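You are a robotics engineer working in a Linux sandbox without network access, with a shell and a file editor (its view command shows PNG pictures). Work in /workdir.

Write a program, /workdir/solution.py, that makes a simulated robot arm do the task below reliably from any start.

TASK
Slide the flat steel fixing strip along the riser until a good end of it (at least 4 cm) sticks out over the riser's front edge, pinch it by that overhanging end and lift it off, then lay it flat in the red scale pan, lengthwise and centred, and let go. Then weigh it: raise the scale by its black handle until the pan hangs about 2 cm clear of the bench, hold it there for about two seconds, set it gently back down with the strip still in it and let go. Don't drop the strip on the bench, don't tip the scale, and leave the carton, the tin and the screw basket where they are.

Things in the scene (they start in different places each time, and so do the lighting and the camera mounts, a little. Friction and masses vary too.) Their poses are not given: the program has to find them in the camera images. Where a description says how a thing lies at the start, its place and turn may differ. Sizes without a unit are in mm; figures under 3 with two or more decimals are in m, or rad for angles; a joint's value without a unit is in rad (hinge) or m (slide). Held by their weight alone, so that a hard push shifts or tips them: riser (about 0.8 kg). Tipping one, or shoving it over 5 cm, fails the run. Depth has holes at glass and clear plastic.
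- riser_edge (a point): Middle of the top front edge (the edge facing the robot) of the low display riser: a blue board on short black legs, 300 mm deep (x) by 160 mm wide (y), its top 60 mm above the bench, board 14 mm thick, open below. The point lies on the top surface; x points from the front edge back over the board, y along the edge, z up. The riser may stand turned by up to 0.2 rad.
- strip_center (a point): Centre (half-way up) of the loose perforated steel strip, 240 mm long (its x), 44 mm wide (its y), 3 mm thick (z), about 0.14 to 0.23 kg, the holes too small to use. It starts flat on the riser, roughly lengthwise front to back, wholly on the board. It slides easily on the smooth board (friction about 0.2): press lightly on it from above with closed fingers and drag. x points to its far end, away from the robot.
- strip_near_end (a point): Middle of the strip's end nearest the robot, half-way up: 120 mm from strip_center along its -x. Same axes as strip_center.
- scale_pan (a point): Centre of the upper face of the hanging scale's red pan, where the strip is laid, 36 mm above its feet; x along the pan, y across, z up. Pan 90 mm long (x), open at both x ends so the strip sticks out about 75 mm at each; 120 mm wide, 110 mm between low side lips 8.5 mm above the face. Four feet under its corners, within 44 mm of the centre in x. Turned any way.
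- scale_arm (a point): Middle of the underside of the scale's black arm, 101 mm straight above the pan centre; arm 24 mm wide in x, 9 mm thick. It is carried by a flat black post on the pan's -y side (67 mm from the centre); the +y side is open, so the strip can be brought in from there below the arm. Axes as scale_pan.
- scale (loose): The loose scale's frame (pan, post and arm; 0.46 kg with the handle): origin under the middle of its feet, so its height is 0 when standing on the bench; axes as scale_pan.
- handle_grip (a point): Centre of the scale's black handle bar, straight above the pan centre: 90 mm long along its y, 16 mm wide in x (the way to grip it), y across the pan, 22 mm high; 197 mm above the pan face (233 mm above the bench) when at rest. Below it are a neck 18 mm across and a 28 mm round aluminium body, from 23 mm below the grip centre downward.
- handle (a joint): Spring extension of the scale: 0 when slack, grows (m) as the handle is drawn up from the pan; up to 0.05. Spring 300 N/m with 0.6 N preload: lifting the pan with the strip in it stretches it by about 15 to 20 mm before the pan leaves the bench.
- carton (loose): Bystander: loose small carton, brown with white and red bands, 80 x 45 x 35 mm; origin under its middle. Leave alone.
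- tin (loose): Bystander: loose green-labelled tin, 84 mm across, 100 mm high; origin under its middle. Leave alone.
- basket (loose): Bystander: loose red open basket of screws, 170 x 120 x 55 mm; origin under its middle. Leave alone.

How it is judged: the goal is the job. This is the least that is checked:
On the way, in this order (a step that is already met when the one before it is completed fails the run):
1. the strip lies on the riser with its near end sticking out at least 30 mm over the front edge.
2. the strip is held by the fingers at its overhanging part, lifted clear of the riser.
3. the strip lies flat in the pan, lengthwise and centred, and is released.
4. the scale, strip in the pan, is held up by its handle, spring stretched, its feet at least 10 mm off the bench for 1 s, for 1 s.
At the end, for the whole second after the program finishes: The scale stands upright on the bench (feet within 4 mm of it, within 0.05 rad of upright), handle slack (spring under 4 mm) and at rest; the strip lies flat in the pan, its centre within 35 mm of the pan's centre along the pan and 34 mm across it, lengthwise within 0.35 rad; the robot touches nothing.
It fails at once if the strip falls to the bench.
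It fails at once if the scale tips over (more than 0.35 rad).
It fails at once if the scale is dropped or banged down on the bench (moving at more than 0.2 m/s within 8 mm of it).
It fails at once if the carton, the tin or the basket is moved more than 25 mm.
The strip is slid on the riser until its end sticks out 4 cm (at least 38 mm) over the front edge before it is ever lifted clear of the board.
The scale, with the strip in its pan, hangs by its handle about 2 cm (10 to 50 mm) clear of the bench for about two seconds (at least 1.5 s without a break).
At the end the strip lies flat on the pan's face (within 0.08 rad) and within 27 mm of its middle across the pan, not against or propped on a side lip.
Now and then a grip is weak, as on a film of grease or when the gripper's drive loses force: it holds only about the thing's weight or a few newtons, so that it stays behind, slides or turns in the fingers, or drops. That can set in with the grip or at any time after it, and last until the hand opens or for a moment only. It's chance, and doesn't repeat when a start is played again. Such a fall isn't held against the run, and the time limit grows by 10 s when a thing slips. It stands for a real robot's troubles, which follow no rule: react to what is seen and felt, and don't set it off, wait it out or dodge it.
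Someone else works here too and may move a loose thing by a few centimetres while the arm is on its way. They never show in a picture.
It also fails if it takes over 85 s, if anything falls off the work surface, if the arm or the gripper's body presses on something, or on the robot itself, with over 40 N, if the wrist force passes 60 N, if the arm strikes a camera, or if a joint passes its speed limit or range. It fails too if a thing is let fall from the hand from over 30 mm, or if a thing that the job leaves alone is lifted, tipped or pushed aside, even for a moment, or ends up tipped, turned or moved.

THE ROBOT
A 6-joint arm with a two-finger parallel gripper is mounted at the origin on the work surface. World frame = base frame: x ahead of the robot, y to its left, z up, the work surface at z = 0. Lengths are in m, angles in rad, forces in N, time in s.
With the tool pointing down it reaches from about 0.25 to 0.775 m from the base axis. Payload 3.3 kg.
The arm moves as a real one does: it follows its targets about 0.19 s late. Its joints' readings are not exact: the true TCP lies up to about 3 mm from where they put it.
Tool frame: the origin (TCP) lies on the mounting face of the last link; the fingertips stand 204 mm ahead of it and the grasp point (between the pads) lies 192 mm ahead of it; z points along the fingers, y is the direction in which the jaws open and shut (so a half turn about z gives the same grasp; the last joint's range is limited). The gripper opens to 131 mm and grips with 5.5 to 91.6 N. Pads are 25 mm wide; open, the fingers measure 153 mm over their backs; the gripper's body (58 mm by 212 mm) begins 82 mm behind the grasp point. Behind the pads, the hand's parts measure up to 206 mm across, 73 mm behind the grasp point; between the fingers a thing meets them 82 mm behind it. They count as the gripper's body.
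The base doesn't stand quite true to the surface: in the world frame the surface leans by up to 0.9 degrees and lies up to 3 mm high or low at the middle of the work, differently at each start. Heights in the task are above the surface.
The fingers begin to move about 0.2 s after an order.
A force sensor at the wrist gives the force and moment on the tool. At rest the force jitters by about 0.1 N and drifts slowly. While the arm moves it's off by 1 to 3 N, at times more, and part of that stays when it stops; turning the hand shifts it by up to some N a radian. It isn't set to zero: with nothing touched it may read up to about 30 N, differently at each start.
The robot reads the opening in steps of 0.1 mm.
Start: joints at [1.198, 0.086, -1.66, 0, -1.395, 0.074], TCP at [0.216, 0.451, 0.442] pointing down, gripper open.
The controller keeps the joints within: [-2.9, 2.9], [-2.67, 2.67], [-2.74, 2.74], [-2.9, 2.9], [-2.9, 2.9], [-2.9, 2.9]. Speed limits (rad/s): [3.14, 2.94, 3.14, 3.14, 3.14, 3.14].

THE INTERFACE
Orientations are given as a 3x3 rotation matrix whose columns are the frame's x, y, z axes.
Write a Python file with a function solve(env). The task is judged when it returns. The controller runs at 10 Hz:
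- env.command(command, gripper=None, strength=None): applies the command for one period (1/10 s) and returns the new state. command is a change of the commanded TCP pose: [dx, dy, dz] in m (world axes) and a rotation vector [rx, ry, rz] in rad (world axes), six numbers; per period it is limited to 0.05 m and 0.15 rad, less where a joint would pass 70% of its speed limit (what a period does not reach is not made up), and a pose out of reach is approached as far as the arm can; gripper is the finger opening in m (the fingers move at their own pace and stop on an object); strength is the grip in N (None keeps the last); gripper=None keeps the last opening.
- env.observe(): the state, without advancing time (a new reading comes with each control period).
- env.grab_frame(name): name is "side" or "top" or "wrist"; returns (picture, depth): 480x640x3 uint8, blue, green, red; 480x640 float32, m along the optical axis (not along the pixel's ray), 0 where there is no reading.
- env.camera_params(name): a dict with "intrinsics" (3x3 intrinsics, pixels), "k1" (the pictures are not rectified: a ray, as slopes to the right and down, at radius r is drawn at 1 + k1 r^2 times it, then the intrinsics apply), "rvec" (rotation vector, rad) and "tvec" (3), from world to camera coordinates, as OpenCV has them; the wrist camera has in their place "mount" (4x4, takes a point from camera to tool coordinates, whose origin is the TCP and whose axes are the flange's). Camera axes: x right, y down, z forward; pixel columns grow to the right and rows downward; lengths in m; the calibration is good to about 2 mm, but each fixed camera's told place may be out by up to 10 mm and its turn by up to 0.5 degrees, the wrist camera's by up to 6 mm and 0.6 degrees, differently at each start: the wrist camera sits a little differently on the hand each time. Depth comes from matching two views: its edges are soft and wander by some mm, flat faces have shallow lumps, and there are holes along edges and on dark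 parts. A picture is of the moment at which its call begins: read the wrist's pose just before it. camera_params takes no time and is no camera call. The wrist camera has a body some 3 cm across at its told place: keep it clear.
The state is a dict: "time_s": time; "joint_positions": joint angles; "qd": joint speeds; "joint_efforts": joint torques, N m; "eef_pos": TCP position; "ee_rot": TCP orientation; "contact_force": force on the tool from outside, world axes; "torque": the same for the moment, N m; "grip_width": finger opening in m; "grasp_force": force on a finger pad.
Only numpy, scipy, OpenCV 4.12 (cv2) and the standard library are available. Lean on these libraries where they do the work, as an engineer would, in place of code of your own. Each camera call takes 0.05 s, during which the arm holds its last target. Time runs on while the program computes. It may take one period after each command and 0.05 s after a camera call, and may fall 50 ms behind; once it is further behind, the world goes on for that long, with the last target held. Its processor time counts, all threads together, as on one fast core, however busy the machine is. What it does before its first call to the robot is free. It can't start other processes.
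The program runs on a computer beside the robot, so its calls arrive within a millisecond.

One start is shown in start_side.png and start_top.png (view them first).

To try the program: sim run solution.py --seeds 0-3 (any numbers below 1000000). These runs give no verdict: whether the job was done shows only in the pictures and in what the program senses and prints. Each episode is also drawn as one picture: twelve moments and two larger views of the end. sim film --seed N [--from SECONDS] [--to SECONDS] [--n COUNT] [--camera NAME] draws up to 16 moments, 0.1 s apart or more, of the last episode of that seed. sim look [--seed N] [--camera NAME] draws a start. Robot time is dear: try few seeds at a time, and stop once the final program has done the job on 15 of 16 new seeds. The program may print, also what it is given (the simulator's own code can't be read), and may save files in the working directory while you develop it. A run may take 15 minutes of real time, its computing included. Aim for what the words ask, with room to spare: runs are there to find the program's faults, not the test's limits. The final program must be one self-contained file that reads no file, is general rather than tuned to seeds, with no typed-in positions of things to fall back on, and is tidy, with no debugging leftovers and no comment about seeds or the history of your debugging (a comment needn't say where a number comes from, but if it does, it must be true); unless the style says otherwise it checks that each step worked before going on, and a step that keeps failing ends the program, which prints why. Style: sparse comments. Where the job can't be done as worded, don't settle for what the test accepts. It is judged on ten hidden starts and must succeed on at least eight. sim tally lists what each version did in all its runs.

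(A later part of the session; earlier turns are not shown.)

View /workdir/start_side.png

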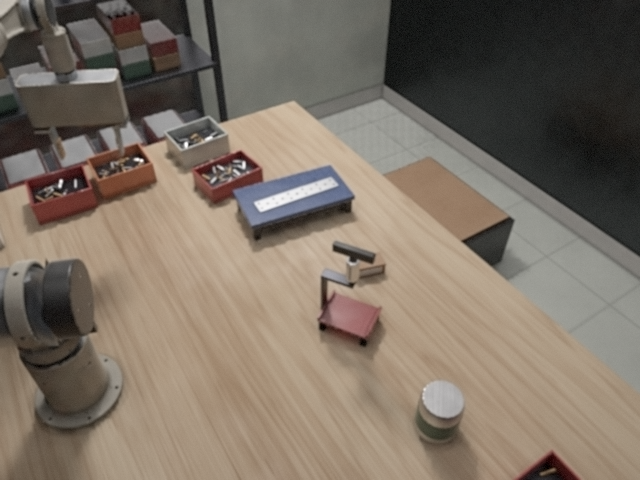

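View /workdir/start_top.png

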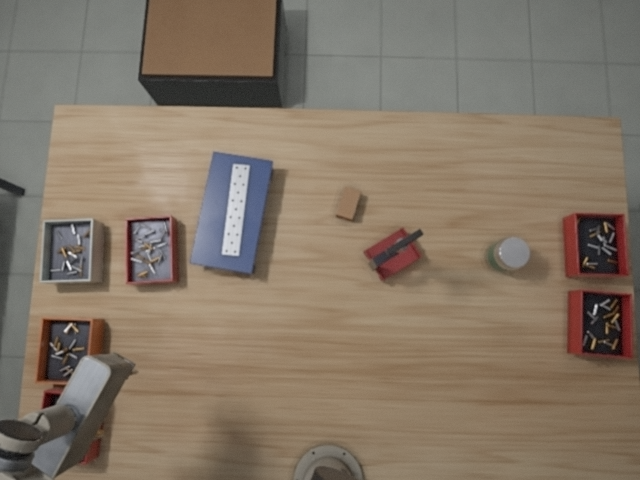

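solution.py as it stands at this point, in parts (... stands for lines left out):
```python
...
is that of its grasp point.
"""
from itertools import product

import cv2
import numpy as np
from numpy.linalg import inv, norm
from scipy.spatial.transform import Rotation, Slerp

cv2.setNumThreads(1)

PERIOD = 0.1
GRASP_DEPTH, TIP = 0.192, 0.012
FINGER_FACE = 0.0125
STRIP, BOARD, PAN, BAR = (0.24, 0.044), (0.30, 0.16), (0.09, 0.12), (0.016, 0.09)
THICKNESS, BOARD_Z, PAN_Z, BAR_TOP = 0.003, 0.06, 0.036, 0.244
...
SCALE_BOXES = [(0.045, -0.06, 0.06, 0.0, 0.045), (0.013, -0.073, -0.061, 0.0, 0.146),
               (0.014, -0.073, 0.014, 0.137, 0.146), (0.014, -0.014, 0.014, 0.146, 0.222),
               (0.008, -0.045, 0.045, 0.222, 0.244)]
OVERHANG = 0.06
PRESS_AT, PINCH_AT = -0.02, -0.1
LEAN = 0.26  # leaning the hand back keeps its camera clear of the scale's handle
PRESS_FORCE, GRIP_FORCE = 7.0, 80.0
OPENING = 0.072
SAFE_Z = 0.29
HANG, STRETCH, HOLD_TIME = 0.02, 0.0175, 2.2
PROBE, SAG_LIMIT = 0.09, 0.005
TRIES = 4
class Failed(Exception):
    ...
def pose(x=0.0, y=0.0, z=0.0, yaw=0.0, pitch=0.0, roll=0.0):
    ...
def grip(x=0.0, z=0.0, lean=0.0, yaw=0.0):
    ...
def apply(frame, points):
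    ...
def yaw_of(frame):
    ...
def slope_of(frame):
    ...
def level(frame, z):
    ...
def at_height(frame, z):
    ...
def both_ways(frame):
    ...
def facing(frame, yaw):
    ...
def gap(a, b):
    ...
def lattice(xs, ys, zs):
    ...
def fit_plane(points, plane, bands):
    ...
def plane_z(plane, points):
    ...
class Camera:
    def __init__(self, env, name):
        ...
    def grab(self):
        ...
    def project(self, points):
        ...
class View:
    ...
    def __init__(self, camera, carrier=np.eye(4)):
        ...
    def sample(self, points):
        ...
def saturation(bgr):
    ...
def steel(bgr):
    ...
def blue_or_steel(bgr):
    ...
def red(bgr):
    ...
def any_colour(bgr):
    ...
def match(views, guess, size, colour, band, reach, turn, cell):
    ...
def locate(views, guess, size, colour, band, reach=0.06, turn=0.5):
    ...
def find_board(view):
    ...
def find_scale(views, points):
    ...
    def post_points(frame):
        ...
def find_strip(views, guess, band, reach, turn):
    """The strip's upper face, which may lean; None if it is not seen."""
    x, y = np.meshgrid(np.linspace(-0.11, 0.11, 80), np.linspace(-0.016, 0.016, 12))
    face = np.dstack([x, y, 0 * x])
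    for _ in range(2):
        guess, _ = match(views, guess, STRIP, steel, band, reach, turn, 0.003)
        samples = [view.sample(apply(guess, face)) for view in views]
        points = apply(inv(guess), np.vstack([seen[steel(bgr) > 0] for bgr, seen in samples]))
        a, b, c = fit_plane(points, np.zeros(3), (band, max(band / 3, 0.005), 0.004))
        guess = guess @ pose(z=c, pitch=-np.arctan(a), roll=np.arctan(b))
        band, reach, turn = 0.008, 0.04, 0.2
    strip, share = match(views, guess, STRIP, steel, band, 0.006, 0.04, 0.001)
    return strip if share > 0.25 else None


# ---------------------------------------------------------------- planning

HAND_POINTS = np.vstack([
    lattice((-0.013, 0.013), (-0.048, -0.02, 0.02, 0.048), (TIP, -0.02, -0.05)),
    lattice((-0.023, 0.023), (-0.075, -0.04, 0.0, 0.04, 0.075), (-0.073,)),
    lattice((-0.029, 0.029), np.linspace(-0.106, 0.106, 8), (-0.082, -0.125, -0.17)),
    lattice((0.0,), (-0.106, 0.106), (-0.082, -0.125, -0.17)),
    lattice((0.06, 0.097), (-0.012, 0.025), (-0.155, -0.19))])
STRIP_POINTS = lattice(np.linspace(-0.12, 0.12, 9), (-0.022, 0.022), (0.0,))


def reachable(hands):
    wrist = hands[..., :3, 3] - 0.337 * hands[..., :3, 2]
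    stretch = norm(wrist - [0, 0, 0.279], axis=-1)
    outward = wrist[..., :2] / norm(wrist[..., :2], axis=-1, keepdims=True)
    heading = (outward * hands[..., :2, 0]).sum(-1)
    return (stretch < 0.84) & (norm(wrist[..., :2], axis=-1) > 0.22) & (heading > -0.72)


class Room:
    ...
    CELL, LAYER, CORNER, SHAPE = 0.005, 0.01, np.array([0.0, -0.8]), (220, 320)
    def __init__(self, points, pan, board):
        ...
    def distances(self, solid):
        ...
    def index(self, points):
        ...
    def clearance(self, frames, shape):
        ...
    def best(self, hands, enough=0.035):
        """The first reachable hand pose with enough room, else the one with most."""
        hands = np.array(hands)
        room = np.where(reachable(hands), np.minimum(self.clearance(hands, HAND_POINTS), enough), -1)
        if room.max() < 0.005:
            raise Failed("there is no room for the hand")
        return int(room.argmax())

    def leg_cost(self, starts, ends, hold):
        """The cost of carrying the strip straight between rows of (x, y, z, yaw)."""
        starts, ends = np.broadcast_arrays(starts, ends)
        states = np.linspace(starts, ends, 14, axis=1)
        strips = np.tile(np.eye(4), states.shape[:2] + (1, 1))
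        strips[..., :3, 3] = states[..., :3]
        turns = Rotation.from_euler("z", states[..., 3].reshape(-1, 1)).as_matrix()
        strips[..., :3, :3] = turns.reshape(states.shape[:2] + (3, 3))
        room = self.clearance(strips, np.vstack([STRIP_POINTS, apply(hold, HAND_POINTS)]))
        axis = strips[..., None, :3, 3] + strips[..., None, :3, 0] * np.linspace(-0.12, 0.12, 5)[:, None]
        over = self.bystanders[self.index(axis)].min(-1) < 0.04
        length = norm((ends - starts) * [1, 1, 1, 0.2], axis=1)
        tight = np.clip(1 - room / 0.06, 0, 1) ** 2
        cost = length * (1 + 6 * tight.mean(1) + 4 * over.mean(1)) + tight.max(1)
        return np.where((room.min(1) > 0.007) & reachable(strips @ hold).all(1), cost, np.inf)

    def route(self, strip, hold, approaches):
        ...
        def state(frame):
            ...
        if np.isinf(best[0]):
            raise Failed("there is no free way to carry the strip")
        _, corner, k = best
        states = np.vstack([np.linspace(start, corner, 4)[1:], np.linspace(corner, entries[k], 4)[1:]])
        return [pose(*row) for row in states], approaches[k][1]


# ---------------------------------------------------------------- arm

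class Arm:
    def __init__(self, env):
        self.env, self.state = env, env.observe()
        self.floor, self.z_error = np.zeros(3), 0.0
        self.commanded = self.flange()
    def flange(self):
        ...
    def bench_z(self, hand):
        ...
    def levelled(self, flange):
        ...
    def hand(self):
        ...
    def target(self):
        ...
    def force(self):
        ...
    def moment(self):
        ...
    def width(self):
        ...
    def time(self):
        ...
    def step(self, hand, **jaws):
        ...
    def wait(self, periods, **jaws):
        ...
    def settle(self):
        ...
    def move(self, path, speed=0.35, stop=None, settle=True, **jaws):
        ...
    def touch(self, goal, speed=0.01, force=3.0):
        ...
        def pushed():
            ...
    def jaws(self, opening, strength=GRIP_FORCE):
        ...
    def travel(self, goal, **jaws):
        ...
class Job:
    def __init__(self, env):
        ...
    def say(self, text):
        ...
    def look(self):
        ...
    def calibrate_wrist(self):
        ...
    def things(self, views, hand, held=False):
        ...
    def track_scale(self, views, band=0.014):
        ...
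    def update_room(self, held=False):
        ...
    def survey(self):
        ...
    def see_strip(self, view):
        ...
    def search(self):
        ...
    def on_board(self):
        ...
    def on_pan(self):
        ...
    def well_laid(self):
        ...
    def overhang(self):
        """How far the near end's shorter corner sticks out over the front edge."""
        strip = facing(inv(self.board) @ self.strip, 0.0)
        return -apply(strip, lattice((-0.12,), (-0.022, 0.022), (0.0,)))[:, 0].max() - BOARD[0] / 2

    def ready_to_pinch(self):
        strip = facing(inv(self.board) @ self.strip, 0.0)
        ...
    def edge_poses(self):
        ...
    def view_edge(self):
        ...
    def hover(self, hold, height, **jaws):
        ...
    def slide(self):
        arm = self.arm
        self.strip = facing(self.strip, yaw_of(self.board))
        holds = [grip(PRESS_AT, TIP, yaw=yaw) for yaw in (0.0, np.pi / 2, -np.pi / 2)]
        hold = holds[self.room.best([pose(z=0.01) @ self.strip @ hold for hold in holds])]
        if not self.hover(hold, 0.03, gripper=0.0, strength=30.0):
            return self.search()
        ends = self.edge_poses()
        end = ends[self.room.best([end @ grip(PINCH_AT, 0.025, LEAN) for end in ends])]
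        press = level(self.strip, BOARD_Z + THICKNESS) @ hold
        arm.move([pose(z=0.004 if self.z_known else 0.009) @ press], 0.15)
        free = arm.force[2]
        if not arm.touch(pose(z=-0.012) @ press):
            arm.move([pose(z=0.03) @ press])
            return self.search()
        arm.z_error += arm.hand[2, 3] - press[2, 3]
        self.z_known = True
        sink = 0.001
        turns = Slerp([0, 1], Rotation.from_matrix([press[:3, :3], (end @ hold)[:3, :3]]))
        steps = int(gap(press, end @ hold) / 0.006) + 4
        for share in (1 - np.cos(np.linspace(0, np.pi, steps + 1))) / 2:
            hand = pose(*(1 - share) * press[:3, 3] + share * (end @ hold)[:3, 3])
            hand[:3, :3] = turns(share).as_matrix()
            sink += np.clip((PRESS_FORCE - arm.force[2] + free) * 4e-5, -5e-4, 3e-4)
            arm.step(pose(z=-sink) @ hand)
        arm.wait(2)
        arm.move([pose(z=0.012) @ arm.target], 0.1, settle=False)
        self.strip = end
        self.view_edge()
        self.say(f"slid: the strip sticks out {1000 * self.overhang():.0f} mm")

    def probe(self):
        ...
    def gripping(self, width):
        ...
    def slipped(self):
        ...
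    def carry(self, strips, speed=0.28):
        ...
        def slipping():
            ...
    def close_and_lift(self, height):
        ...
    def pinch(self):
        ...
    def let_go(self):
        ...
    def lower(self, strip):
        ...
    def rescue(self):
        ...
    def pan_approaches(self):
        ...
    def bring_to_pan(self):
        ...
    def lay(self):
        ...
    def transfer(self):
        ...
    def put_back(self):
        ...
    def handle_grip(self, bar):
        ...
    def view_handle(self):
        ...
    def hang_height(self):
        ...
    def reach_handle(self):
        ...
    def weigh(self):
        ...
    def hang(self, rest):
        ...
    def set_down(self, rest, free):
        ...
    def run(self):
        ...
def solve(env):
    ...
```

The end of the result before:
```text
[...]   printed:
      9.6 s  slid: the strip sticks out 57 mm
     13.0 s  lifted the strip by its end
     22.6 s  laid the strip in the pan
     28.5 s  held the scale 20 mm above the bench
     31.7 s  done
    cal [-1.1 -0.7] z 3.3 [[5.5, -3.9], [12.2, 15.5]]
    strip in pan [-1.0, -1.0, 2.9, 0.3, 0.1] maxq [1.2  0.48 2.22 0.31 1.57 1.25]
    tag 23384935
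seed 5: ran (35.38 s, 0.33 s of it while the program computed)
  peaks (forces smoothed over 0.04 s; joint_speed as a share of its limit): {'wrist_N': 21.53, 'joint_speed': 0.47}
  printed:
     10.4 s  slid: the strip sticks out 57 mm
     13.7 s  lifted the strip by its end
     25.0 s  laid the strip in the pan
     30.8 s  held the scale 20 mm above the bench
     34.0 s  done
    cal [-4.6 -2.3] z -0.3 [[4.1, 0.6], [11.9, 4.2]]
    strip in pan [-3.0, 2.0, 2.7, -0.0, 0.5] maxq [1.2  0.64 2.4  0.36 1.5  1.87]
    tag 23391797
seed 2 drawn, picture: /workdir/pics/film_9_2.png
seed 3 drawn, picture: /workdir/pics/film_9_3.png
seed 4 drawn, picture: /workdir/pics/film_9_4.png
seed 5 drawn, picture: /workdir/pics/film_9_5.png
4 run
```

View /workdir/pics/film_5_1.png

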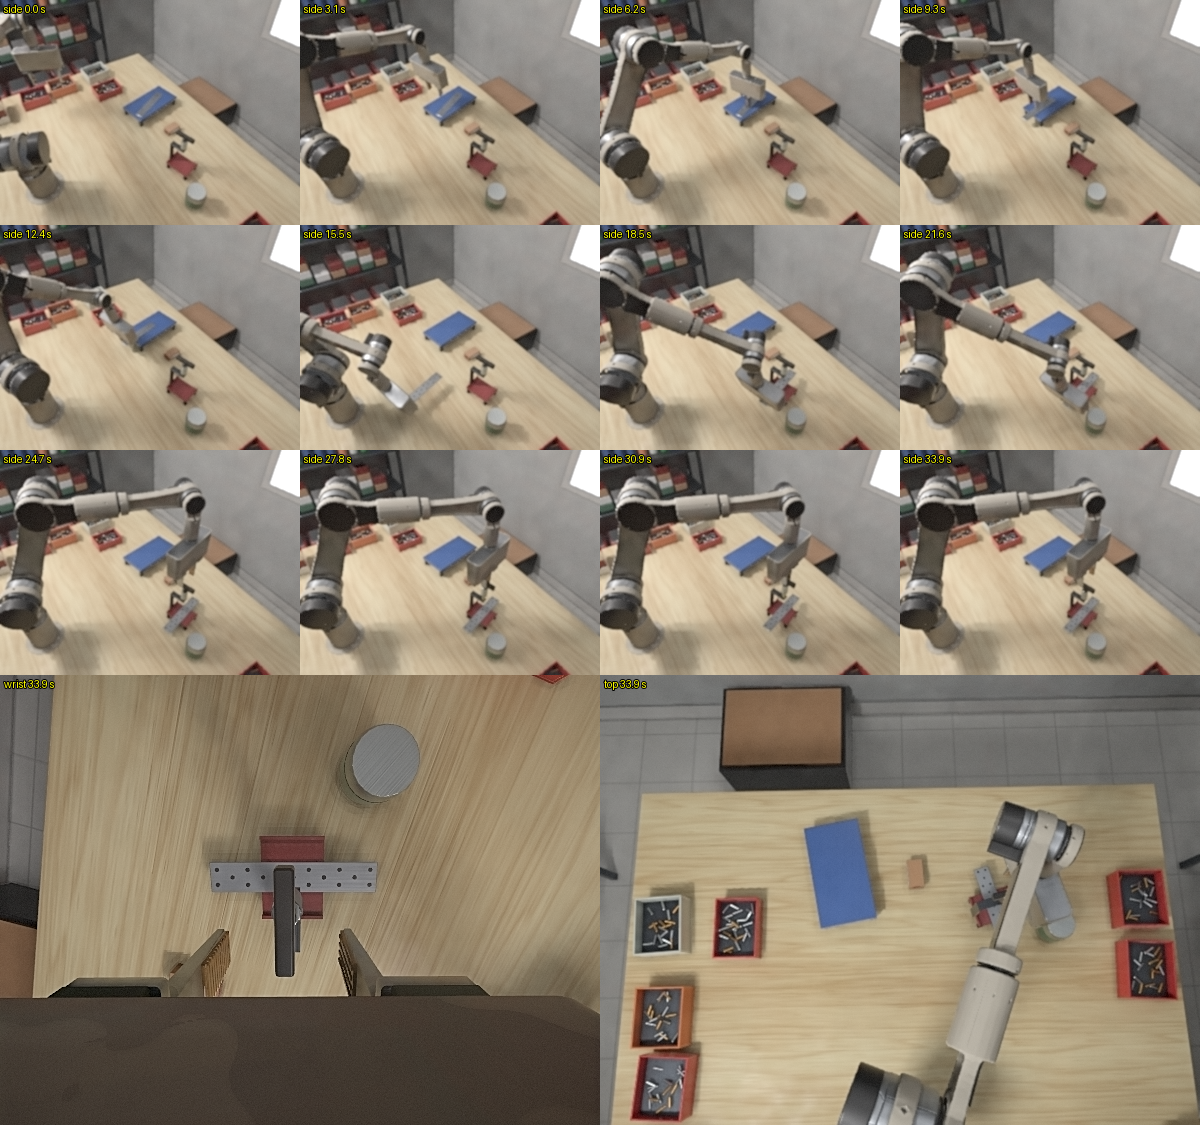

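```bash
cd /workdir; cat > replay.py <<'E'
import pickle,glob,numpy as np,cv2,sys
import solution as S
class Rep:
    def __init__(s,tag):
        d=pickle.load(open(f'data/{tag}.pkl','rb')); s.log=d['log']; s.params=d['params']
        s.fr=[pickle.load(open(f,'rb')) for f in sorted(glob.glob(f'data/{tag}/*'))]; s.i=s.k=0
    def observe(s): return s.fr[0][1]
    def camera_params(s,n): return s.params[n]
    def grab_frame(s,n):
        f=s.fr[s.k]; assert f[0]==n; s.k+=1; return f[2],f[3].astype(np.float32)/2e4
    def command(s,*a,**k): s.i+=1; return s.log[s.i-1][0]
def f3(T): return None if T is None else np.r_[T[:3,3]*1000,S.yaw_of(T)*57.3,S.slope_of(T)*57.3].round(1).tolist()
E
cat > t1.py <<'E'
from replay import *
e=Rep('23360829'); j=S.Job(e)
fb=S.find_board
def g(v): r=fb(v); print('board',f3(r),v.floor); return r
S.find_board=g
try: j.run()
except S.Failed as x: print(x)
print(f3(j.board),f3(j.pan))
R=j.room
cv2.imwrite('m.png',np.vstack([np.hstack([cv2.resize(np.uint8(np.clip(R.layers[k]/.1,0,1)*255)[::-1,::-1],(640,440)) for k in (3,7,12)]),np.hstack([e.fr[k][2] for k in (-2,-1,2)])[...,1]]))
st=j.arm.target@np.linalg.inv(j.hold)
print(R.clearance(st,S.STRIP_POINTS),R.clearance(st@j.hold,S.HAND_POINTS),f3(st))
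for en,go,ex in j.pan_approaches(): print(f3(en),[(round(float(R.clearance(x,S.STRIP_POINTS)),3),round(float(R.clearance(x@j.hold,S.HAND_POINTS)),3),S.reachable(x@j.hold)) for x in (en,go)])
e=Rep('23391797'); f0=e.log[0][0]['contact_force']
for s,c,g,ph in e.log:
    if ph in('slide','lower','close_and_lift','hang','set_down','weigh'): print(ph,round(s['time_s'],1),(s['eef_pos'][2]*1000).round(1),(c[2]*1000).round(2),(s['contact_force']-f0).round(1),round(s['grip_width'],4),round(s['grasp_force'],1),(s['ee_rot'].T@s['torque']).round(2))
E
python3 t1.py
```

View /workdir/m.png

```text
board [655.1, 123.9, 60.0, 2.2, 0.0] [ 0.01228892 -0.0012501   0.001705  ]
board None [ 0.01649148 -0.0036023  -0.02113032]
 10.7 s  slid: the strip sticks out 60 mm
 14.0 s  lifted the strip by its end
there is no free way to carry the strip
[652.7, 133.8, 60.0, 1.9, 0.0] [632.7, -153.7, 36.0, -98.4, 0.0]
0.235 0.044999998 [564.8, 127.8, 80.7, 0.6, 0.0]
[741.5, -169.8, 70.0, 81.6, 0.0] [(0.143, 0.067, np.True_), (0.037, 0.037, np.True_)]
[731.3, -239.0, 70.0, 81.6, 0.0] [(0.084, 0.07, np.True_), (0.037, 0.037, np.True_)]
[689.9, -313.8, 70.0, 81.6, 0.0] [(0.02, 0.0, np.True_), (0.037, 0.037, np.True_)]
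[603.5, -351.5, 70.0, 81.6, 0.0] [(0.0, 0.0, np.True_), (0.037, 0.037, np.True_)]
[741.5, -169.8, 118.0, 81.6, 0.0] [(0.15, 0.076, np.True_), (0.037, 0.071, np.True_)]
[731.3, -239.0, 118.0, 81.6, 0.0] [(0.151, 0.091, np.True_), (0.037, 0.071, np.True_)]
[689.9, -313.8, 118.0, 81.6, 0.0] [(0.12, 0.02, np.False_), (0.037, 0.071, np.True_)]
[603.5, -351.5, 118.0, 81.6, 0.0] [(0.076, 0.0, np.True_), (0.037, 0.071, np.True_)]
slide 2.9 416.2 -4.67 [ 0.  -0.3  0.6] 0.1311 0.0 [-0.34 -0.23 -0.06]
slide 3.0 414.6 -9.4 [ 0.8 -0.8  1.6] 0.1311 0.0 [-0.36 -0.25 -0.04]
slide 3.1 409.3 -14.26 [ 0.2 -0.8  1.2] 0.1167 0.0 [-0.35 -0.2  -0.06]
slide 3.2 399.1 -19.31 [ 0.5 -1.5  2. ] 0.0944 0.0 [-0.37 -0.2  -0.08]
slide 3.3 384.4 -19.66 [-0.5 -0.2  3.3] 0.0711 0.0 [-0.36 -0.1  -0.05]
slide 3.4 366.2 -20.02 [1.5 0.5 2.2] 0.0478 0.0 [-0.33  0.    0.  ]
slide 3.5 346.5 -15.25 [-1.  -0.8 -0.1] 0.0244 0.0 [-0.33  0.14  0.01]
slide 3.6 327.6 -10.28 [ 2.7 -1.1 -0. ] 0.0044 0.0 [-0.28  0.2   0.04]
slide 3.7 312.5 -5.17 [ 2.  -0.1 -1.4] 0.0006 0.0 [-0.26  0.3   0.06]
slide 3.8 302.5 0.0 [ 2.9 -1.6 -0.3] 0.0004 0.0 [-0.25  0.33  0.05]
slide 3.9 298.0 0.0 [ 2.3 -1.1 -0.7] 0.0004 0.0 [-0.26  0.3   0.04]
slide 4.0 298.1 0.0 [ 1.6 -0.8  0.7] 0.0004 0.0 [-0.28  0.27  0.06]
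slide 4.1 298.9 0.0 [ 1.7 -0.8  0.9] 0.0004 0.0 [-0.26  0.28  0.07]
slide 4.2 299.3 0.0 [ 1.5 -0.9  0.8] 0.0004 0.0 [-0.27  0.29  0.06]
slide 4.3 298.6 -11.09 [ 1.4 -1.1  0.8] 0.0004 0.0 [-0.29  0.31  0.06]
slide 4.4 295.5 -11.09 [ 2.2 -0.5  2. ] 0.0004 0.0 [-0.25  0.3   0.06]
slide 4.5 286.8 0.0 [ 1.5 -0.4  0.6] 0.0004 0.0 [-0.24  0.31  0.07]
slide 4.6 278.6 0.0 [ 1.8 -0.3 -0.6] 0.0004 0.0 [-0.26  0.3   0.05]
slide 4.7 276.2 0.0 [ 1.7 -0.7  0.3] 0.0004 0.0 [-0.27  0.32  0.05]
slide 4.8 276.1 0.0 [ 1.7 -0.6  0.1] 0.0004 0.0 [-0.27  0.32  0.07]
slide 4.9 275.9 0.0 [ 1.7 -0.8  0.5] 0.0004 0.0 [-0.27  0.31  0.08]
slide 5.0 275.7 -0.95 [ 1.8 -0.6  0.4] 0.0004 0.0 [-0.25  0.32  0.09]
slide 5.1 275.5 -0.95 [ 1.7 -0.6  0.6] 0.0004 0.0 [-0.24  0.31  0.07]
slide 5.2 275.2 -0.95 [ 1.9 -0.9  1.1] 0.0004 0.0 [-0.27  0.3   0.09]
slide 5.3 274.2 -0.95 [ 1.8 -0.7  0.6] 0.0004 0.0 [-0.27  0.33  0.07]
slide 5.4 272.9 -0.95 [ 2.1 -0.7  0.5] 0.0004 0.0 [-0.26  0.32  0.09]
slide 5.5 271.8 -0.95 [ 1.7 -0.9  0.2] 0.0004 0.0 [-0.28  0.31  0.07]
slide 5.6 270.8 -0.95 [ 1.9 -1.2  0.1] 0.0004 0.0 [-0.27  0.34  0.06]
slide 5.7 269.8 -0.95 [ 1.7 -0.8  0.6] 0.0004 0.0 [-0.26  0.32  0.07]
slide 5.8 268.9 -0.95 [ 1.6 -1.4  1. ] 0.0004 0.0 [-0.28  0.31  0.06]
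slide 5.9 267.9 -0.95 [ 1.6 -1.   0.8] 0.0004 0.0 [-0.27  0.32  0.06]
slide 6.0 267.0 -0.95 [ 1.7 -0.7  0.4] 0.0004 0.0 [-0.25  0.31  0.07]
slide 6.1 266.0 -0.95 [ 1.3 -0.6  4.2] 0.0004 2.3 [-0.29  0.17  0.07]
slide 6.2 266.0 2.12 [ 0.1 -0.8  9.5] 0.0004 4.5 [-0.37 -0.07  0.07]
slide 6.3 266.0 -0.93 [-0.1 -0.7  9.4] 0.0004 4.4 [-0.39 -0.08  0.06]
slide 6.4 266.0 0.07 [ 0.1 -0.7  9.4] 0.0004 4.4 [-0.37 -0.07  0.06]
slide 6.5 266.0 0.08 [ 0.5 -0.7  9.4] 0.0004 4.4 [-0.35 -0.02  0.06]
slide 6.6 265.9 0.07 [-0.2 -0.3 23.5] 0.0004 11.6 [-0.29 -0.23  0.09]
slide 6.7 265.9 0.5 [ 3.4 -0.3 21.3] 0.0004 10.3 [0.19 0.49 0.13]
slide 6.8 265.9 0.5 [ 6.2 -0.4 17.5] 0.0004 8.5 [0.33 1.05 0.13]
slide 6.9 265.9 0.39 [ 5.6 -0.4 15.3] 0.0004 7.6 [0.28 0.96 0.12]
slide 7.0 265.9 0.3 [ 5.8 -0.4 13.8] 0.0004 6.8 [0.19 0.91 0.11]
slide 7.1 265.9 0.24 [ 4.4 -1.1 12.7] 0.0004 6.2 [0.13 0.87 0.09]
slide 7.2 265.9 0.2 [ 4.7 -1.1 12. ] 0.0004 5.7 [0.03 0.86 0.08]
slide 7.3 265.9 0.17 [ 4.3 -0.7 11.3] 0.0004 5.2 [-0.06  0.84  0.08]
slide 7.4 266.0 0.14 [ 4.  -1.4 10.5] 0.0004 4.8 [-0.1   0.8   0.07]
slide 7.5 266.0 0.11 [ 4.2 -0.6  9.6] 0.0004 4.5 [-0.11  0.78  0.07]
slide 7.6 266.0 0.08 [ 3.9 -1.9  8.4] 0.0004 4.2 [-0.17  0.74  0.05]
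slide 7.7 266.0 0.03 [ 4.  -1.   8.2] 0.0004 4.0 [-0.21  0.71  0.03]
slide 7.8 266.0 0.02 [ 3.4 -1.1  7.5] 0.0004 3.8 [-0.23  0.7   0.04]
slide 7.9 266.0 -0.01 [ 4.8 -1.1  7.6] 0.0004 3.7 [-0.24  0.66  0.02]
slide 8.0 266.1 -0.0 [ 4.4 -0.   7.6] 0.0004 3.7 [-0.26  0.66  0.02]
slide 8.1 266.1 -0.0 [ 4.  -1.5  7.4] 0.0004 3.6 [-0.28  0.63  0.  ]
slide 8.2 266.1 -0.01 [ 3.5 -1.   6.9] 0.0004 3.6 [-0.32  0.65  0.01]
slide 8.3 266.1 -0.03 [ 3.9 -0.8  7.6] 0.0004 3.6 [-0.3   0.64  0.01]
slide 8.4 266.1 0.0 [ 3.7 -0.6  7. ] 0.0004 3.6 [-0.31  0.62  0.01]
slide 8.5 266.1 -0.02 [ 3.2 -0.5  7.3] 0.0004 3.6 [-0.33  0.62  0.  ]
slide 8.6 266.1 -0.01 [ 3.5 -0.1  7.5] 0.0004 3.6 [-0.34  0.62  0.01]
slide 8.7 266.1 0.0 [ 4.1 -1.   7.8] 0.0004 3.6 [-0.31  0.63  0.01]
slide 8.8 266.1 0.0 [ 3.5 -0.8  8. ] 0.0004 3.7 [-0.32  0.63 -0.01]
slide 8.9 266.2 6.0 [ 2.8 -0.8  3.9] 0.0004 1.7 [-0.35  0.45 -0.02]
slide 9.0 267.4 6.0 [ 1.8 -0.3  0.1] 0.0004 0.0 [-0.32  0.23 -0.04]
slide 9.1 271.8 7.89 [1.  0.1 0.8] 0.0004 0.0 [-0.33  0.17 -0.03]
slide 9.2 279.1 13.54 [ 0.9 -0.3 -0.7] 0.0004 0.0 [-0.36  0.17 -0.03]
slide 9.3 290.5 9.02 [ 2.7 -0.3 -0.1] 0.015 0.0 [-0.41  0.22 -0.05]
slide 9.4 303.8 11.43 [2.7 0.7 0.4] 0.0372 0.0 [-0.34  0.28 -0.04]
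slide 9.5 314.7 10.75 [ 2.5 -1.3 -0.2] 0.0606 0.0 [-0.35  0.16 -0.04]
slide 9.6 326.1 7.62 [ 1.4 -1.1  1.5] 0.0706 0.0 [-0.34  0.01 -0.05]
slide 9.7 336.5 4.87 [ 2.  -0.   1.1] 0.0719 0.0 [-0.36 -0.1  -0.04]
slide 9.8 344.0 2.38 [-0.6 -0.7  1. ] 0.072 0.0 [-0.35 -0.21 -0.05]
slide 9.9 348.3 0.0 [-0.   0.4  0.9] 0.072 0.0 [-0.37 -0.18 -0.06]
slide 10.0 349.9 0.0 [ 0.5 -0.4  1.1] 0.072 0.0 [-0.38 -0.19 -0.06]
slide 10.1 349.1 0.0 [ 1.3 -0.2  0.7] 0.072 0.0 [-0.35 -0.16 -0.07]
slide 10.2 347.9 0.0 [ 1.3 -0.5  0.5] 0.072 0.0 [-0.35 -0.17 -0.03]
slide 10.3 347.4 0.0 [ 1.  -0.5  0.3] 0.072 0.0 [-0.35 -0.18 -0.04]
slide 10.4 347.4 0.0 [ 1.3 -0.3  0.4] 0.072 0.0 [-0.35 -0.19 -0.08]
close_and_lift 12.5 247.8 0.0 [ 0.8 -0.5  0.4] 0.072 0.0 [-0.35 -0.17 -0.04]
close_and_lift 12.6 247.8 0.0 [ 1.  -0.5  0.6] 0.072 0.0 [-0.36 -0.19 -0.07]
close_and_lift 12.7 247.8 0.0 [ 0.8 -0.4  0.7] 0.0575 0.0 [-0.34 -0.17 -0.05]
close_and_lift 12.8 247.8 0.0 [ 0.8 -0.2  0.8] 0.0428 80.0 [-0.39 -0.21 -0.04]
close_and_lift 12.9 247.8 0.0 [ 0.6 -0.5  0.9] 0.0428 80.0 [-0.4  -0.21 -0.04]
close_and_lift 13.1 247.8 6.0 [ 0.2 -0.4  3.5] 0.0428 80.0 [-0.37 -0.13 -0.07]
close_and_lift 13.2 247.9 6.0 [ 0.9  0.6 -1.9] 0.0428 80.0 [-0.24 -0.2  -0.08]
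close_and_lift 13.3 250.5 6.0 [ 0.1 -0.4 -2.5] 0.0428 80.0 [-0.37 -0.37 -0.04]
close_and_lift 13.4 257.0 0.0 [ 0.6  0.  -1.5] 0.0428 80.0 [-0.37 -0.48 -0.06]
close_and_lift 13.5 262.8 0.0 [ 1.1 -0.3 -0.4] 0.0428 80.0 [-0.33 -0.4  -0.06]
close_and_lift 13.6 264.7 0.0 [ 0.7 -0.3 -0.9] 0.0428 80.0 [-0.34 -0.44 -0.06]
close_and_lift 13.7 264.8 0.0 [ 0.8 -0.5 -1.7] 0.0428 80.0 [-0.38 -0.48 -0.04]
lower 19.1 299.0 -5.93 [ 0.9 -0.8 -1.2] 0.0428 80.0 [-0.08 -0.23  0.2 ]
lower 19.2 297.7 -11.86 [ 1.3 -0.7 -0.7] 0.0428 80.0 [-0.03 -0.23  0.2 ]
lower 19.3 291.4 -11.86 [ 2.1 -1.2  0.4] 0.0428 80.0 [ 0.03 -0.17  0.18]
lower 19.4 279.4 -11.86 [ 2.  -0.7 -1.5] 0.0428 80.0 [-0.03 -0.25  0.2 ]
lower 19.5 266.7 -11.86 [ 1.5 -0.3 -1.4] 0.0428 80.0 [-0.03 -0.23  0.22]
lower 19.6 254.8 -11.86 [ 1.8 -0.9 -1.8] 0.0428 80.0 [ 0.01 -0.25  0.22]
lower 19.7 243.2 -5.93 [ 1.6  0.1 -2.3] 0.0428 80.0 [-0.03 -0.26  0.2 ]
lower 19.8 233.9 0.0 [ 2.2 -0.6 -2.6] 0.0428 80.0 [-0.04 -0.28  0.22]
lower 19.9 229.4 0.0 [ 1.  -0.6 -1.9] 0.0428 80.0 [-0.07 -0.27  0.22]
lower 20.0 228.6 0.0 [ 1.3 -1.3 -1.5] 0.0428 80.0 [-0.02 -0.24  0.2 ]
lower 20.1 228.6 0.0 [ 1.1 -1.3 -1.3] 0.0428 80.0 [-0.03 -0.26  0.2 ]
lower 20.2 228.4 -1.1 [ 1.3 -1.2 -1.3] 0.0428 80.0 [-0.05 -0.26  0.2 ]
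lower 20.3 227.9 -1.1 [ 1.4 -0.9 -1.4] 0.0428 80.0 [-0.02 -0.22  0.22]
lower 20.4 226.7 -1.1 [ 1.4 -1.  -1.3] 0.0428 80.0 [-0.05 -0.23  0.2 ]
lower 20.5 225.5 -1.1 [ 1.2 -0.8 -1.1] 0.0428 80.0 [-0.06 -0.25  0.21]
lower 20.6 224.3 -1.1 [ 1.7 -1.  -1.3] 0.0428 80.0 [-0.02 -0.24  0.24]
lower 20.7 223.2 -1.1 [ 1.4 -1.6 -1.6] 0.0428 80.0 [-0.03 -0.22  0.22]
lower 20.8 222.1 -1.1 [ 1.5 -1.3 -1.5] 0.0428 80.0 [-0.01 -0.25  0.2 ]
lower 20.9 221.1 -1.1 [ 1.6 -1.4 -1.2] 0.0428 80.0 [-0.03 -0.25  0.21]
lower 21.0 219.9 -1.1 [ 1.3 -1.3 -1.1] 0.0428 80.0 [-0.03 -0.22  0.2 ]
lower 21.1 218.9 -1.1 [ 1.1 -1.   0.9] 0.0428 80.0 [-0.14 -0.09  0.23]
lower 21.2 218.2 2.44 [ 1.  -0.4  3.9] 0.0428 80.0 [-0.22  0.09  0.23]
lower 21.3 218.1 0.0 [ 0.8 -0.5  3.7] 0.0428 80.0 [-0.21  0.1   0.24]
lower 21.4 218.1 0.0 [ 0.9 -0.2  3.7] 0.0428 80.0 [-0.21  0.1   0.22]
lower 21.5 218.1 0.0 [ 1.7 -1.3  0.9] 0.0572 0.0 [0.   0.06 0.22]
lower 21.6 218.1 0.0 [ 1.6 -1.2  1. ] 0.0701 0.0 [-0.01  0.06  0.2 ]
lower 21.7 218.1 0.0 [ 1.6 -1.   0.8] 0.0717 0.0 [-0.03  0.07  0.21]
lower 21.8 218.1 0.0 [ 1.4 -1.3  0.9] 0.072 0.0 [-0.03  0.06  0.22]
lower 21.9 218.4 8.46 [ 2.  -0.9  0.1] 0.072 0.0 [-0.    0.05  0.19]
lower 22.0 222.0 16.93 [ 1.5 -2.  -0.4] 0.072 0.0 [-0.01  0.08  0.21]
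lower 22.1 231.3 8.46 [ 1.6 -1.2 -0.5] 0.072 0.0 [-0.1   0.04  0.22]
weigh 26.7 424.4 0.0 [ 1.1 -0.4  0.7] 0.072 0.0 [-0.35  0.06 -0.11]
weigh 26.8 424.4 0.0 [ 1.1 -0.3  0.7] 0.072 0.0 [-0.35  0.06 -0.1 ]
weigh 26.9 424.2 0.0 [1.3 0.  0.7] 0.0575 0.0 [-0.34  0.06 -0.09]
weigh 27.0 424.2 0.0 [ 1.3 -0.2  0.7] 0.0353 0.0 [-0.34  0.06 -0.1 ]
weigh 27.1 424.2 0.0 [ 1.9 -1.4  1.3] 0.0156 80.0 [-0.28  0.15  0.02]
weigh 27.2 424.2 0.0 [ 1.8 -0.3  1.8] 0.0156 79.9 [-0.22  0.11  0.01]
hang 27.3 424.2 3.75 [ 1.5 -0.4  1.5] 0.0156 79.9 [-0.2   0.12 -0.  ]
hang 27.4 424.2 3.75 [ 1.8 -0.4  1.6] 0.0156 79.9 [-0.21  0.13  0.01]
hang 27.5 425.2 3.75 [ 3.  -0.2 -1.5] 0.0156 79.9 [-0.45  0.68 -0.07]
hang 27.6 428.7 3.75 [ 3.1 -0.7 -2.3] 0.0156 79.9 [-0.51  0.69 -0.06]
hang 27.7 432.7 3.75 [ 3.  -0.3 -3.5] 0.0156 79.9 [-0.52  0.67 -0.07]
hang 27.8 437.3 3.75 [ 1.7 -0.3 -5.4] 0.0156 79.9 [-0.43  0.34 -0.05]
hang 27.9 441.9 3.75 [ 1.6  0.5 -6.2] 0.0156 79.9 [-0.36  0.06 -0.1 ]
hang 28.0 446.1 3.75 [ 1.1 -0.2 -5.6] 0.0156 79.9 [-0.32  0.11 -0.09]
hang 28.1 450.4 3.75 [ 0.9 -0.3 -5.6] 0.0156 79.9 [-0.38  0.1  -0.1 ]
hang 28.2 454.6 3.75 [ 1.5  0.2 -5.8] 0.0156 79.9 [-0.39  0.08 -0.12]
hang 28.3 458.3 0.0 [ 1.5 -0.1 -5.7] 0.0156 79.9 [-0.35  0.06 -0.1 ]
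hang 28.4 460.6 0.0 [ 1.8 -0.5 -5.7] 0.0156 79.9 [-0.36  0.08 -0.08]
hang 28.5 461.2 0.0 [ 1.1 -0.2 -6. ] 0.0156 79.9 [-0.35  0.07 -0.11]
hang 28.7 461.4 0.0 [ 1.1 -0.2 -5.9] 0.0156 79.9 [-0.35  0.08 -0.1 ]
hang 28.8 461.5 0.0 [ 1.2 -0.1 -6.1] 0.0156 79.9 [-0.35  0.08 -0.1 ]
hang 29.0 461.5 0.0 [ 1.3 -0.3 -6.1] 0.0156 79.9 [-0.35  0.08 -0.11]
hang 29.1 461.5 0.0 [ 1.2 -0.2 -5.8] 0.0156 79.9 [-0.35  0.09 -0.1 ]
hang 29.2 461.5 0.0 [ 1.1 -0.1 -6.1] 0.0156 79.9 [-0.37  0.08 -0.1 ]
hang 29.3 461.6 0.0 [ 1.2 -0.2 -5.9] 0.0156 79.9 [-0.36  0.09 -0.12]
hang 29.5 461.6 0.0 [ 1.1 -0.4 -6. ] 0.0156 79.9 [-0.36  0.08 -0.1 ]
hang 29.6 461.6 0.0 [ 1.2 -0.2 -6.3] 0.0156 79.9 [-0.35  0.09 -0.12]
hang 29.7 461.5 0.0 [ 1.1 -0.4 -5.9] 0.0156 79.9 [-0.34  0.08 -0.1 ]
hang 29.8 461.6 0.0 [ 1.  -0.3 -6. ] 0.0156 79.9 [-0.33  0.07 -0.09]
hang 30.0 461.5 0.0 [ 1.  -0.3 -5.9] 0.0156 79.9 [-0.35  0.06 -0.08]
hang 30.1 461.5 0.0 [ 1.2 -0.3 -6.1] 0.0156 79.9 [-0.34  0.07 -0.11]
hang 30.2 461.6 0.0 [ 1.1 -0.  -5.8] 0.0156 79.9 [-0.35  0.06 -0.11]
hang 30.3 461.6 0.0 [ 1.2 -0.  -6.1] 0.0156 79.9 [-0.35  0.08 -0.1 ]
hang 30.5 461.6 0.0 [ 0.9 -0.2 -6. ] 0.0156 79.9 [-0.34  0.08 -0.11]
hang 30.6 461.6 0.0 [ 1.2 -0.  -5.9] 0.0156 79.9 [-0.34  0.06 -0.11]
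hang 30.7 461.6 0.0 [ 1.2 -0.3 -6. ] 0.0156 79.9 [-0.36  0.08 -0.13]
hang 30.8 461.6 0.0 [ 1.  -0.2 -5.8] 0.0156 79.9 [-0.36  0.08 -0.11]
set_down 30.9 461.6 -2.81 [ 0.9 -0.1 -5.8] 0.0156 79.9 [-0.36  0.08 -0.1 ]
set_down 31.0 461.6 -2.81 [ 1.3 -0.2 -5.9] 0.0156 79.9 [-0.33  0.07 -0.11]
set_down 31.1 461.0 -2.81 [ 0.4 -0.  -5.1] 0.0156 79.9 [-0.29 -0.04 -0.09]
set_down 31.2 458.2 -2.81 [ 1.5 -1.1 -5.8] 0.0156 79.9 [-0.39  0.15 -0.1 ]
set_down 31.3 455.0 -2.81 [ 1.5 -0.4 -5.9] 0.0156 79.9 [-0.31  0.   -0.12]
set_down 31.4 452.2 -2.81 [ 1.2  0.1 -6. ] 0.0156 79.9 [-0.35  0.07 -0.11]
set_down 31.5 449.3 -2.81 [ 1.4 -0.7 -5.1] 0.0156 79.9 [-0.36  0.07 -0.11]
set_down 31.6 445.6 -2.81 [ 1.  -0.7 -6. ] 0.0156 79.9 [-0.34  0.05 -0.09]
set_down 31.7 442.0 -2.81 [ 2.5 -0.9 -6.3] 0.0156 79.9 [-0.42  0.16 -0.09]
set_down 31.8 438.9 -2.81 [ 1.5  0.  -4.6] 0.0156 79.9 [-0.35  0.13 -0.09]
set_down 31.9 436.2 -2.81 [ 1.5 -0.2 -4. ] 0.0156 79.9 [-0.35  0.06 -0.11]
set_down 32.0 433.4 -2.81 [ 1.3 -0.4 -2.9] 0.0156 79.9 [-0.38  0.04 -0.11]
set_down 32.1 430.6 -2.81 [ 1.2 -0.8 -2.8] 0.0156 79.9 [-0.36  0.05 -0.1 ]
set_down 32.2 427.9 0.0 [ 1.7 -0.3 -1.5] 0.0156 79.9 [-0.4   0.08 -0.08]
set_down 32.3 426.1 0.0 [ 2.  -0.4 -1.3] 0.0156 79.9 [-0.43  0.16 -0.1 ]
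set_down 32.4 425.6 0.0 [ 1.5 -0.8 -1.3] 0.0156 79.9 [-0.43  0.11 -0.1 ]
weigh 32.5 425.5 0.0 [ 1.4 -0.9 -1. ] 0.0156 79.9 [-0.43  0.1  -0.11]
weigh 32.6 425.4 0.0 [ 1.6 -1.  -0.9] 0.0156 79.9 [-0.44  0.13 -0.13]
weigh 32.7 425.4 0.0 [ 1.5 -0.4  0.4] 0.0301 0.0 [-0.36  0.05 -0.1 ]
weigh 32.8 425.4 0.0 [ 1.1 -0.6  0.4] 0.0525 0.0 [-0.37  0.04 -0.11]
weigh 32.9 425.4 0.0 [ 1.2 -0.4  0.5] 0.0691 0.0 [-0.37  0.05 -0.1 ]
weigh 33.0 425.4 0.0 [ 1.1 -0.4  0.6] 0.0716 0.0 [-0.35  0.07 -0.11]
weigh 33.1 425.4 0.0 [ 1.1 -0.4  0.4] 0.072 0.0 [-0.41  0.07 -0.11]
weigh 33.2 425.3 5.89 [ 1.3 -0.6  0.5] 0.072 0.0 [-0.37  0.06 -0.11]
weigh 33.3 425.4 11.78 [ 1.7 -0.5 -0.5] 0.072 0.0 [-0.41  0.11 -0.09]
weigh 33.4 430.6 17.67 [-0.2 -1.6 -0.8] 0.072 0.0 [-0.36  0.05 -0.09]
weigh 33.5 443.9 11.78 [ 0.4 -0.5  0.3] 0.072 0.0 [-0.37  0.07 -0.09]
weigh 33.6 459.9 5.89 [ 2.1 -1.   1.8] 0.072 0.0 [-0.39  0.08 -0.1 ]
weigh 33.7 471.2 0.0 [ 1.7 -0.4  1.7] 0.072 0.0 [-0.36  0.07 -0.09]
weigh 33.8 475.9 0.0 [ 1.2 -0.7  0.9] 0.072 0.0 [-0.39  0.08 -0.1 ]
weigh 33.9 476.9 0.0 [ 1.3 -0.6  0.2] 0.072 0.0 [-0.36  0.06 -0.12]
weigh 34.0 477.2 0.0 [ 1.4 -0.3  1. ] 0.072 0.0 [-0.35  0.09 -0.09]
```

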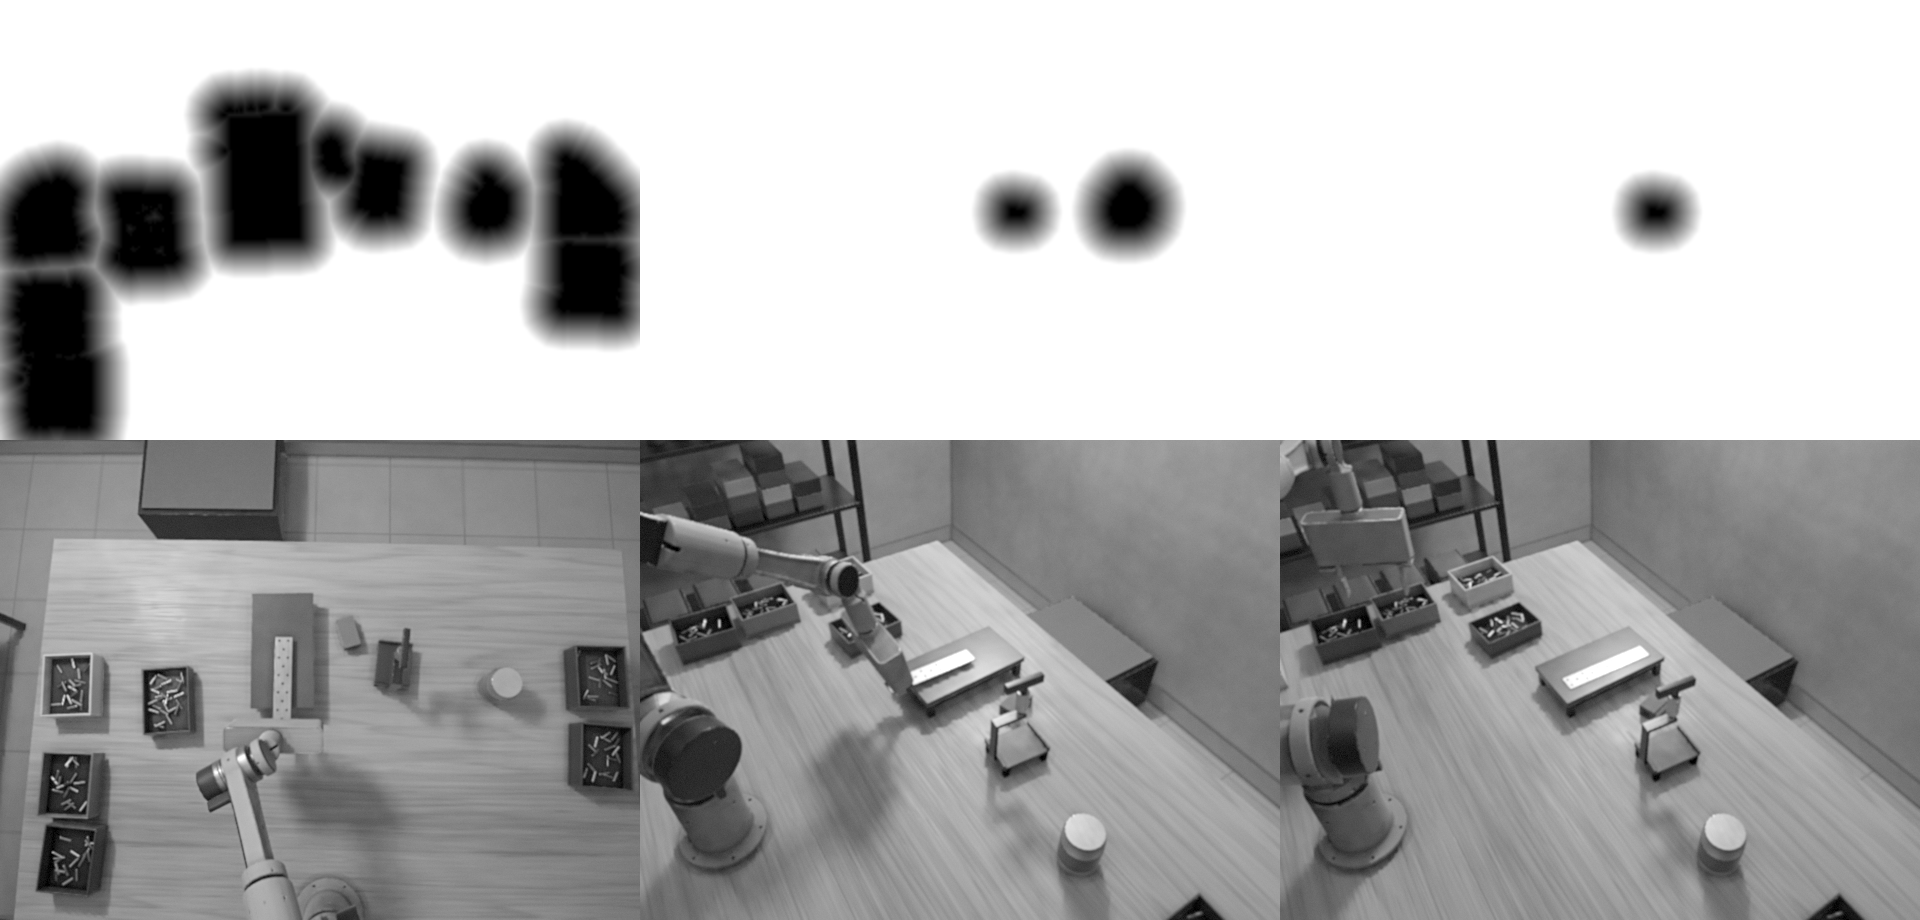

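```bash
cd /workdir; python3 - <<'E'
s=open('solution.py').read()
i=s.index("    def leg_cost"); j=s.index("# ---------------------------------------------------------------- arm")
s=s[:i]+'''    def leg_cost(self, starts, ends, hold, samples=14):
        """The cost of carrying the strip straight between rows of (x, y, z, yaw)."""
        states = np.linspace(starts, ends, samples, axis=1)
        strips = np.tile(np.eye(4, dtype=np.float32), states.shape[:2] + (1, 1))
        strips[..., :3, 3] = states[..., :3]
        turns = Rotation.from_euler("z", states[..., 3].reshape(-1, 1)).as_matrix()
        strips[..., :3, :3] = turns.reshape(states.shape[:2] + (3, 3))
        room = self.clearance(strips, np.float32(np.vstack([STRIP_POINTS, apply(hold, HAND_POINTS)])))
        axis = strips[..., None, :3, 3] + strips[..., None, :3, 0] * np.linspace(-0.12, 0.12, 5)[:, None]
        over = self.bystanders[self.index(axis)].min(-1) < 0.04
        tight = np.clip(1 - room / 0.06, 0, 1) ** 2
        risk = 8 * tight + 3 * over + 6 * states[..., 2]
        cost = 0.03 + norm((ends - starts) * WEIGHTS, axis=1) * (1 + risk.mean(1)) + tight[:, 1:].max(1)
        return np.where((room[:, 1:].min(1) > 0.007) & reachable(strips @ hold).all(1), cost, np.inf)

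    def route(self, strip, hold, approaches):
        """Strip poses to the entry of the best (entry, goal, extra cost) approach, and its goal."""
        def state(frame):
            bearing = np.arctan2(frame[1, 3], frame[0, 3])
            return np.r_[frame[:3, 3], bearing + np.angle(np.exp(1j * (yaw_of(frame) - bearing)))]

        start = state(strip)
        entries = np.array([state(entry) for entry, _, _ in approaches])
        goals = np.array([state(goal) for _, goal, _ in approaches])
        ends = np.vstack([start, entries])
        above = [ends * [1, 1, 0, 1] + [0, 0, z, 0] for z in (0.09, 0.135, 0.28)]
        spots = lattice(np.linspace(0.4, 0.7, 4), np.linspace(ends[:, 1].min(), ends[:, 1].max(), 4), (0.088,))
        corners = [np.c_[spots, np.full(len(spots), yaw)] for yaw in np.linspace(ends[:, 3].min(), ends[:, 3].max(), 5)]
        others = np.unique(np.vstack(above + corners).round(4), axis=0)
        nodes = np.vstack([ends, others[np.isfinite(self.leg_cost(others, others, hold, 2))]])
        a, b = KDTree(nodes * WEIGHTS).query_pairs(0.33, output_type="ndarray").T
        graph = np.full((len(nodes),) * 2, np.inf)
        graph[a, b] = self.leg_cost(nodes[a], nodes[b], hold)
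        costs, before = dijkstra(graph, directed=False, indices=0, return_predecessors=True)
        costs = costs[1:len(ends)] + self.leg_cost(entries, goals, hold) + [extra for _, _, extra in approaches]
        if np.isinf(costs.min()):
            raise Failed("there is no free way to carry the strip")
        path, node = [], costs.argmin() + 1
        while node:
            path = list(np.linspace(nodes[before[node]], nodes[node], 4)[1:]) + path
            node = before[node]
        return [pose(*row) for row in path], approaches[costs.argmin()][1]


'''+s[j:]
s=s.replace("from scipy.spatial.transform","from scipy.sparse.csgraph import dijkstra\nfrom scipy.spatial import KDTree\nfrom scipy.spatial.transform")
s=s.replace("(-0.022, 0.022), (0.0,))\n\n\ndef reachable","(-0.022, 0.022), (0.0,))\nWEIGHTS = np.array([1.0, 1.0, 1.0, 0.2])\n\n\ndef reachable")
s=s.replace("sink = 0.001","sink = 0.0")
s=s.replace("0.004 if self.z_known else 0.009","0.004 if self.z_known else 0.011").replace("arm.touch(pose(z=-0.012) @ press)","arm.touch(pose(z=-0.014) @ press, 0.008)")
open('solution.py','w').write(s)
E
cat > t2.py <<'E'
from replay import *
import time
for tag in ('23360829','23388783','23384935','23391797'):
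    e=Rep(tag); cams={n:S.Camera(e,n) for n in ('top','side','wrist')}; e.k=1
    for n in('top','side'):
        v=S.View(cams[n]); bgr=v.picture.astype(np.float32); hm=abs(v.cloud[...,2]-.06)<.015
        print(tag,n,v.floor.round(4),((bgr[...,0]>1.25*bgr[...,2]+10)&hm).sum(),((bgr[...,0]>1.1*bgr[...,2]+5)&hm).sum(),f3(S.find_board(v)))
        if n=='top': b=S.find_board(v)
        r=S.locate([v],b,S.BOARD,S.blue_or_steel,.012); print(f3(r[0]),r[1])
    e=Rep(tag); j=S.Job(e); ro=S.Room.route
    def r(self,*a):
        t=time.process_time(); p,g=ro(self,*a); print('plan',time.process_time()-t,[f3(x) for x in p[2::3]],f3(g)); raise S.Failed('x')
    S.Room.route=r
    j.arm.command=None
    # skip the drag: jump to the logged state after lifting
    j.survey(); k=[i for i,l in enumerate(e.log) if l[3]=='close_and_lift'][-1]; j.arm.state=e.log[k][0]; j.arm.commanded=j.arm.flange()
    j.hold=S.grip(-.1,-.001,S.LEAN); e.k=[i for i,f in enumerate(e.fr) if f[0]=='top'][1]
    try: j.bring_to_pan()
    except S.Failed as x: print(x)
    S.Room.route=ro
E
python3 t2.py
```

```text
23360829 top [ 0.0123 -0.0013  0.0017] 4962 5320 [655.1, 123.9, 60.0, 2.2, 0.0]
[655.1, 123.9, 60.0, 2.2, 0.0] 0.8268298219186563
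23360829 side [ 0.0165 -0.0036 -0.0211] 37 1923 None
[659.9, 129.1, 60.0, 2.2, 0.0] 0.9290150842945873
plan 0.2718337820000003 [[400.0, -32.8, 88.0, 20.8, 0.0], [400.0, -192.2, 88.0, 41.0, 0.0], [400.0, -351.5, 88.0, 20.8, 0.0], [600.0, -192.2, 88.0, 41.0, 0.0], [731.3, -239.0, 90.0, 81.6, 0.0], [731.3, -239.0, 70.0, 81.6, 0.0]] [632.7, -153.7, 70.0, 81.6, 0.0]
x
23388783 top [0.0049 0.0119 0.0028] 4982 5559 [550.6, 261.4, 60.0, -9.1, 0.0]
[550.6, 261.4, 60.0, -9.1, 0.0] 0.8771589525597904
23388783 side [0.0064 0.0121 0.0014] 0 1926 None
[553.1, 258.0, 60.0, -9.1, 0.0] 0.9112275850684055
plan 0.27393443500000014 [[458.6, 273.7, 90.0, -9.4, 0.0], [500.0, 85.4, 88.0, -37.3, 0.0], [570.2, -15.4, 90.0, -37.3, 0.0], [570.2, -15.4, 70.0, -37.3, 0.0]] [641.1, -170.0, 70.0, -37.3, 0.0]
x
23384935 top [-0.0114  0.0002  0.0023] 4946 5340 [607.9, 129.7, 60.0, -11.0, 0.0]
[607.9, 129.7, 60.0, -11.0, 0.0] 0.8223726295371536
23384935 side [-0.0143  0.0011  0.0119] 2841 3539 [601.1, 110.3, 60.0, -8.8, 0.0]
[600.8, 110.6, 60.0, -8.8, 0.0] 0.8573492086420008
plan 0.2471011789999995 [[572.5, -23.4, 118.0, 38.1, 0.0]] [640.4, -109.9, 118.0, 38.1, 0.0]
x
23391797 top [-0.0023  0.0138 -0.002 ] 4996 5396 [686.0, 98.9, 60.0, -5.5, 0.0]
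[686.0, 98.9, 60.0, -5.5, 0.0] 0.8061534017044634
23391797 side [-0.0007  0.0153  0.0057] 3439 4022 [679.2, 95.3, 60.0, -5.5, 0.0]
[679.6, 94.5, 60.0, -5.5, 0.0] 0.9363818328140154
plan 0.23072013800000057 [[500.0, 101.5, 88.0, -31.8, 0.0], [480.9, -32.8, 118.0, -76.8, 0.0]] [526.7, -227.5, 118.0, -76.8, 0.0]
x
```

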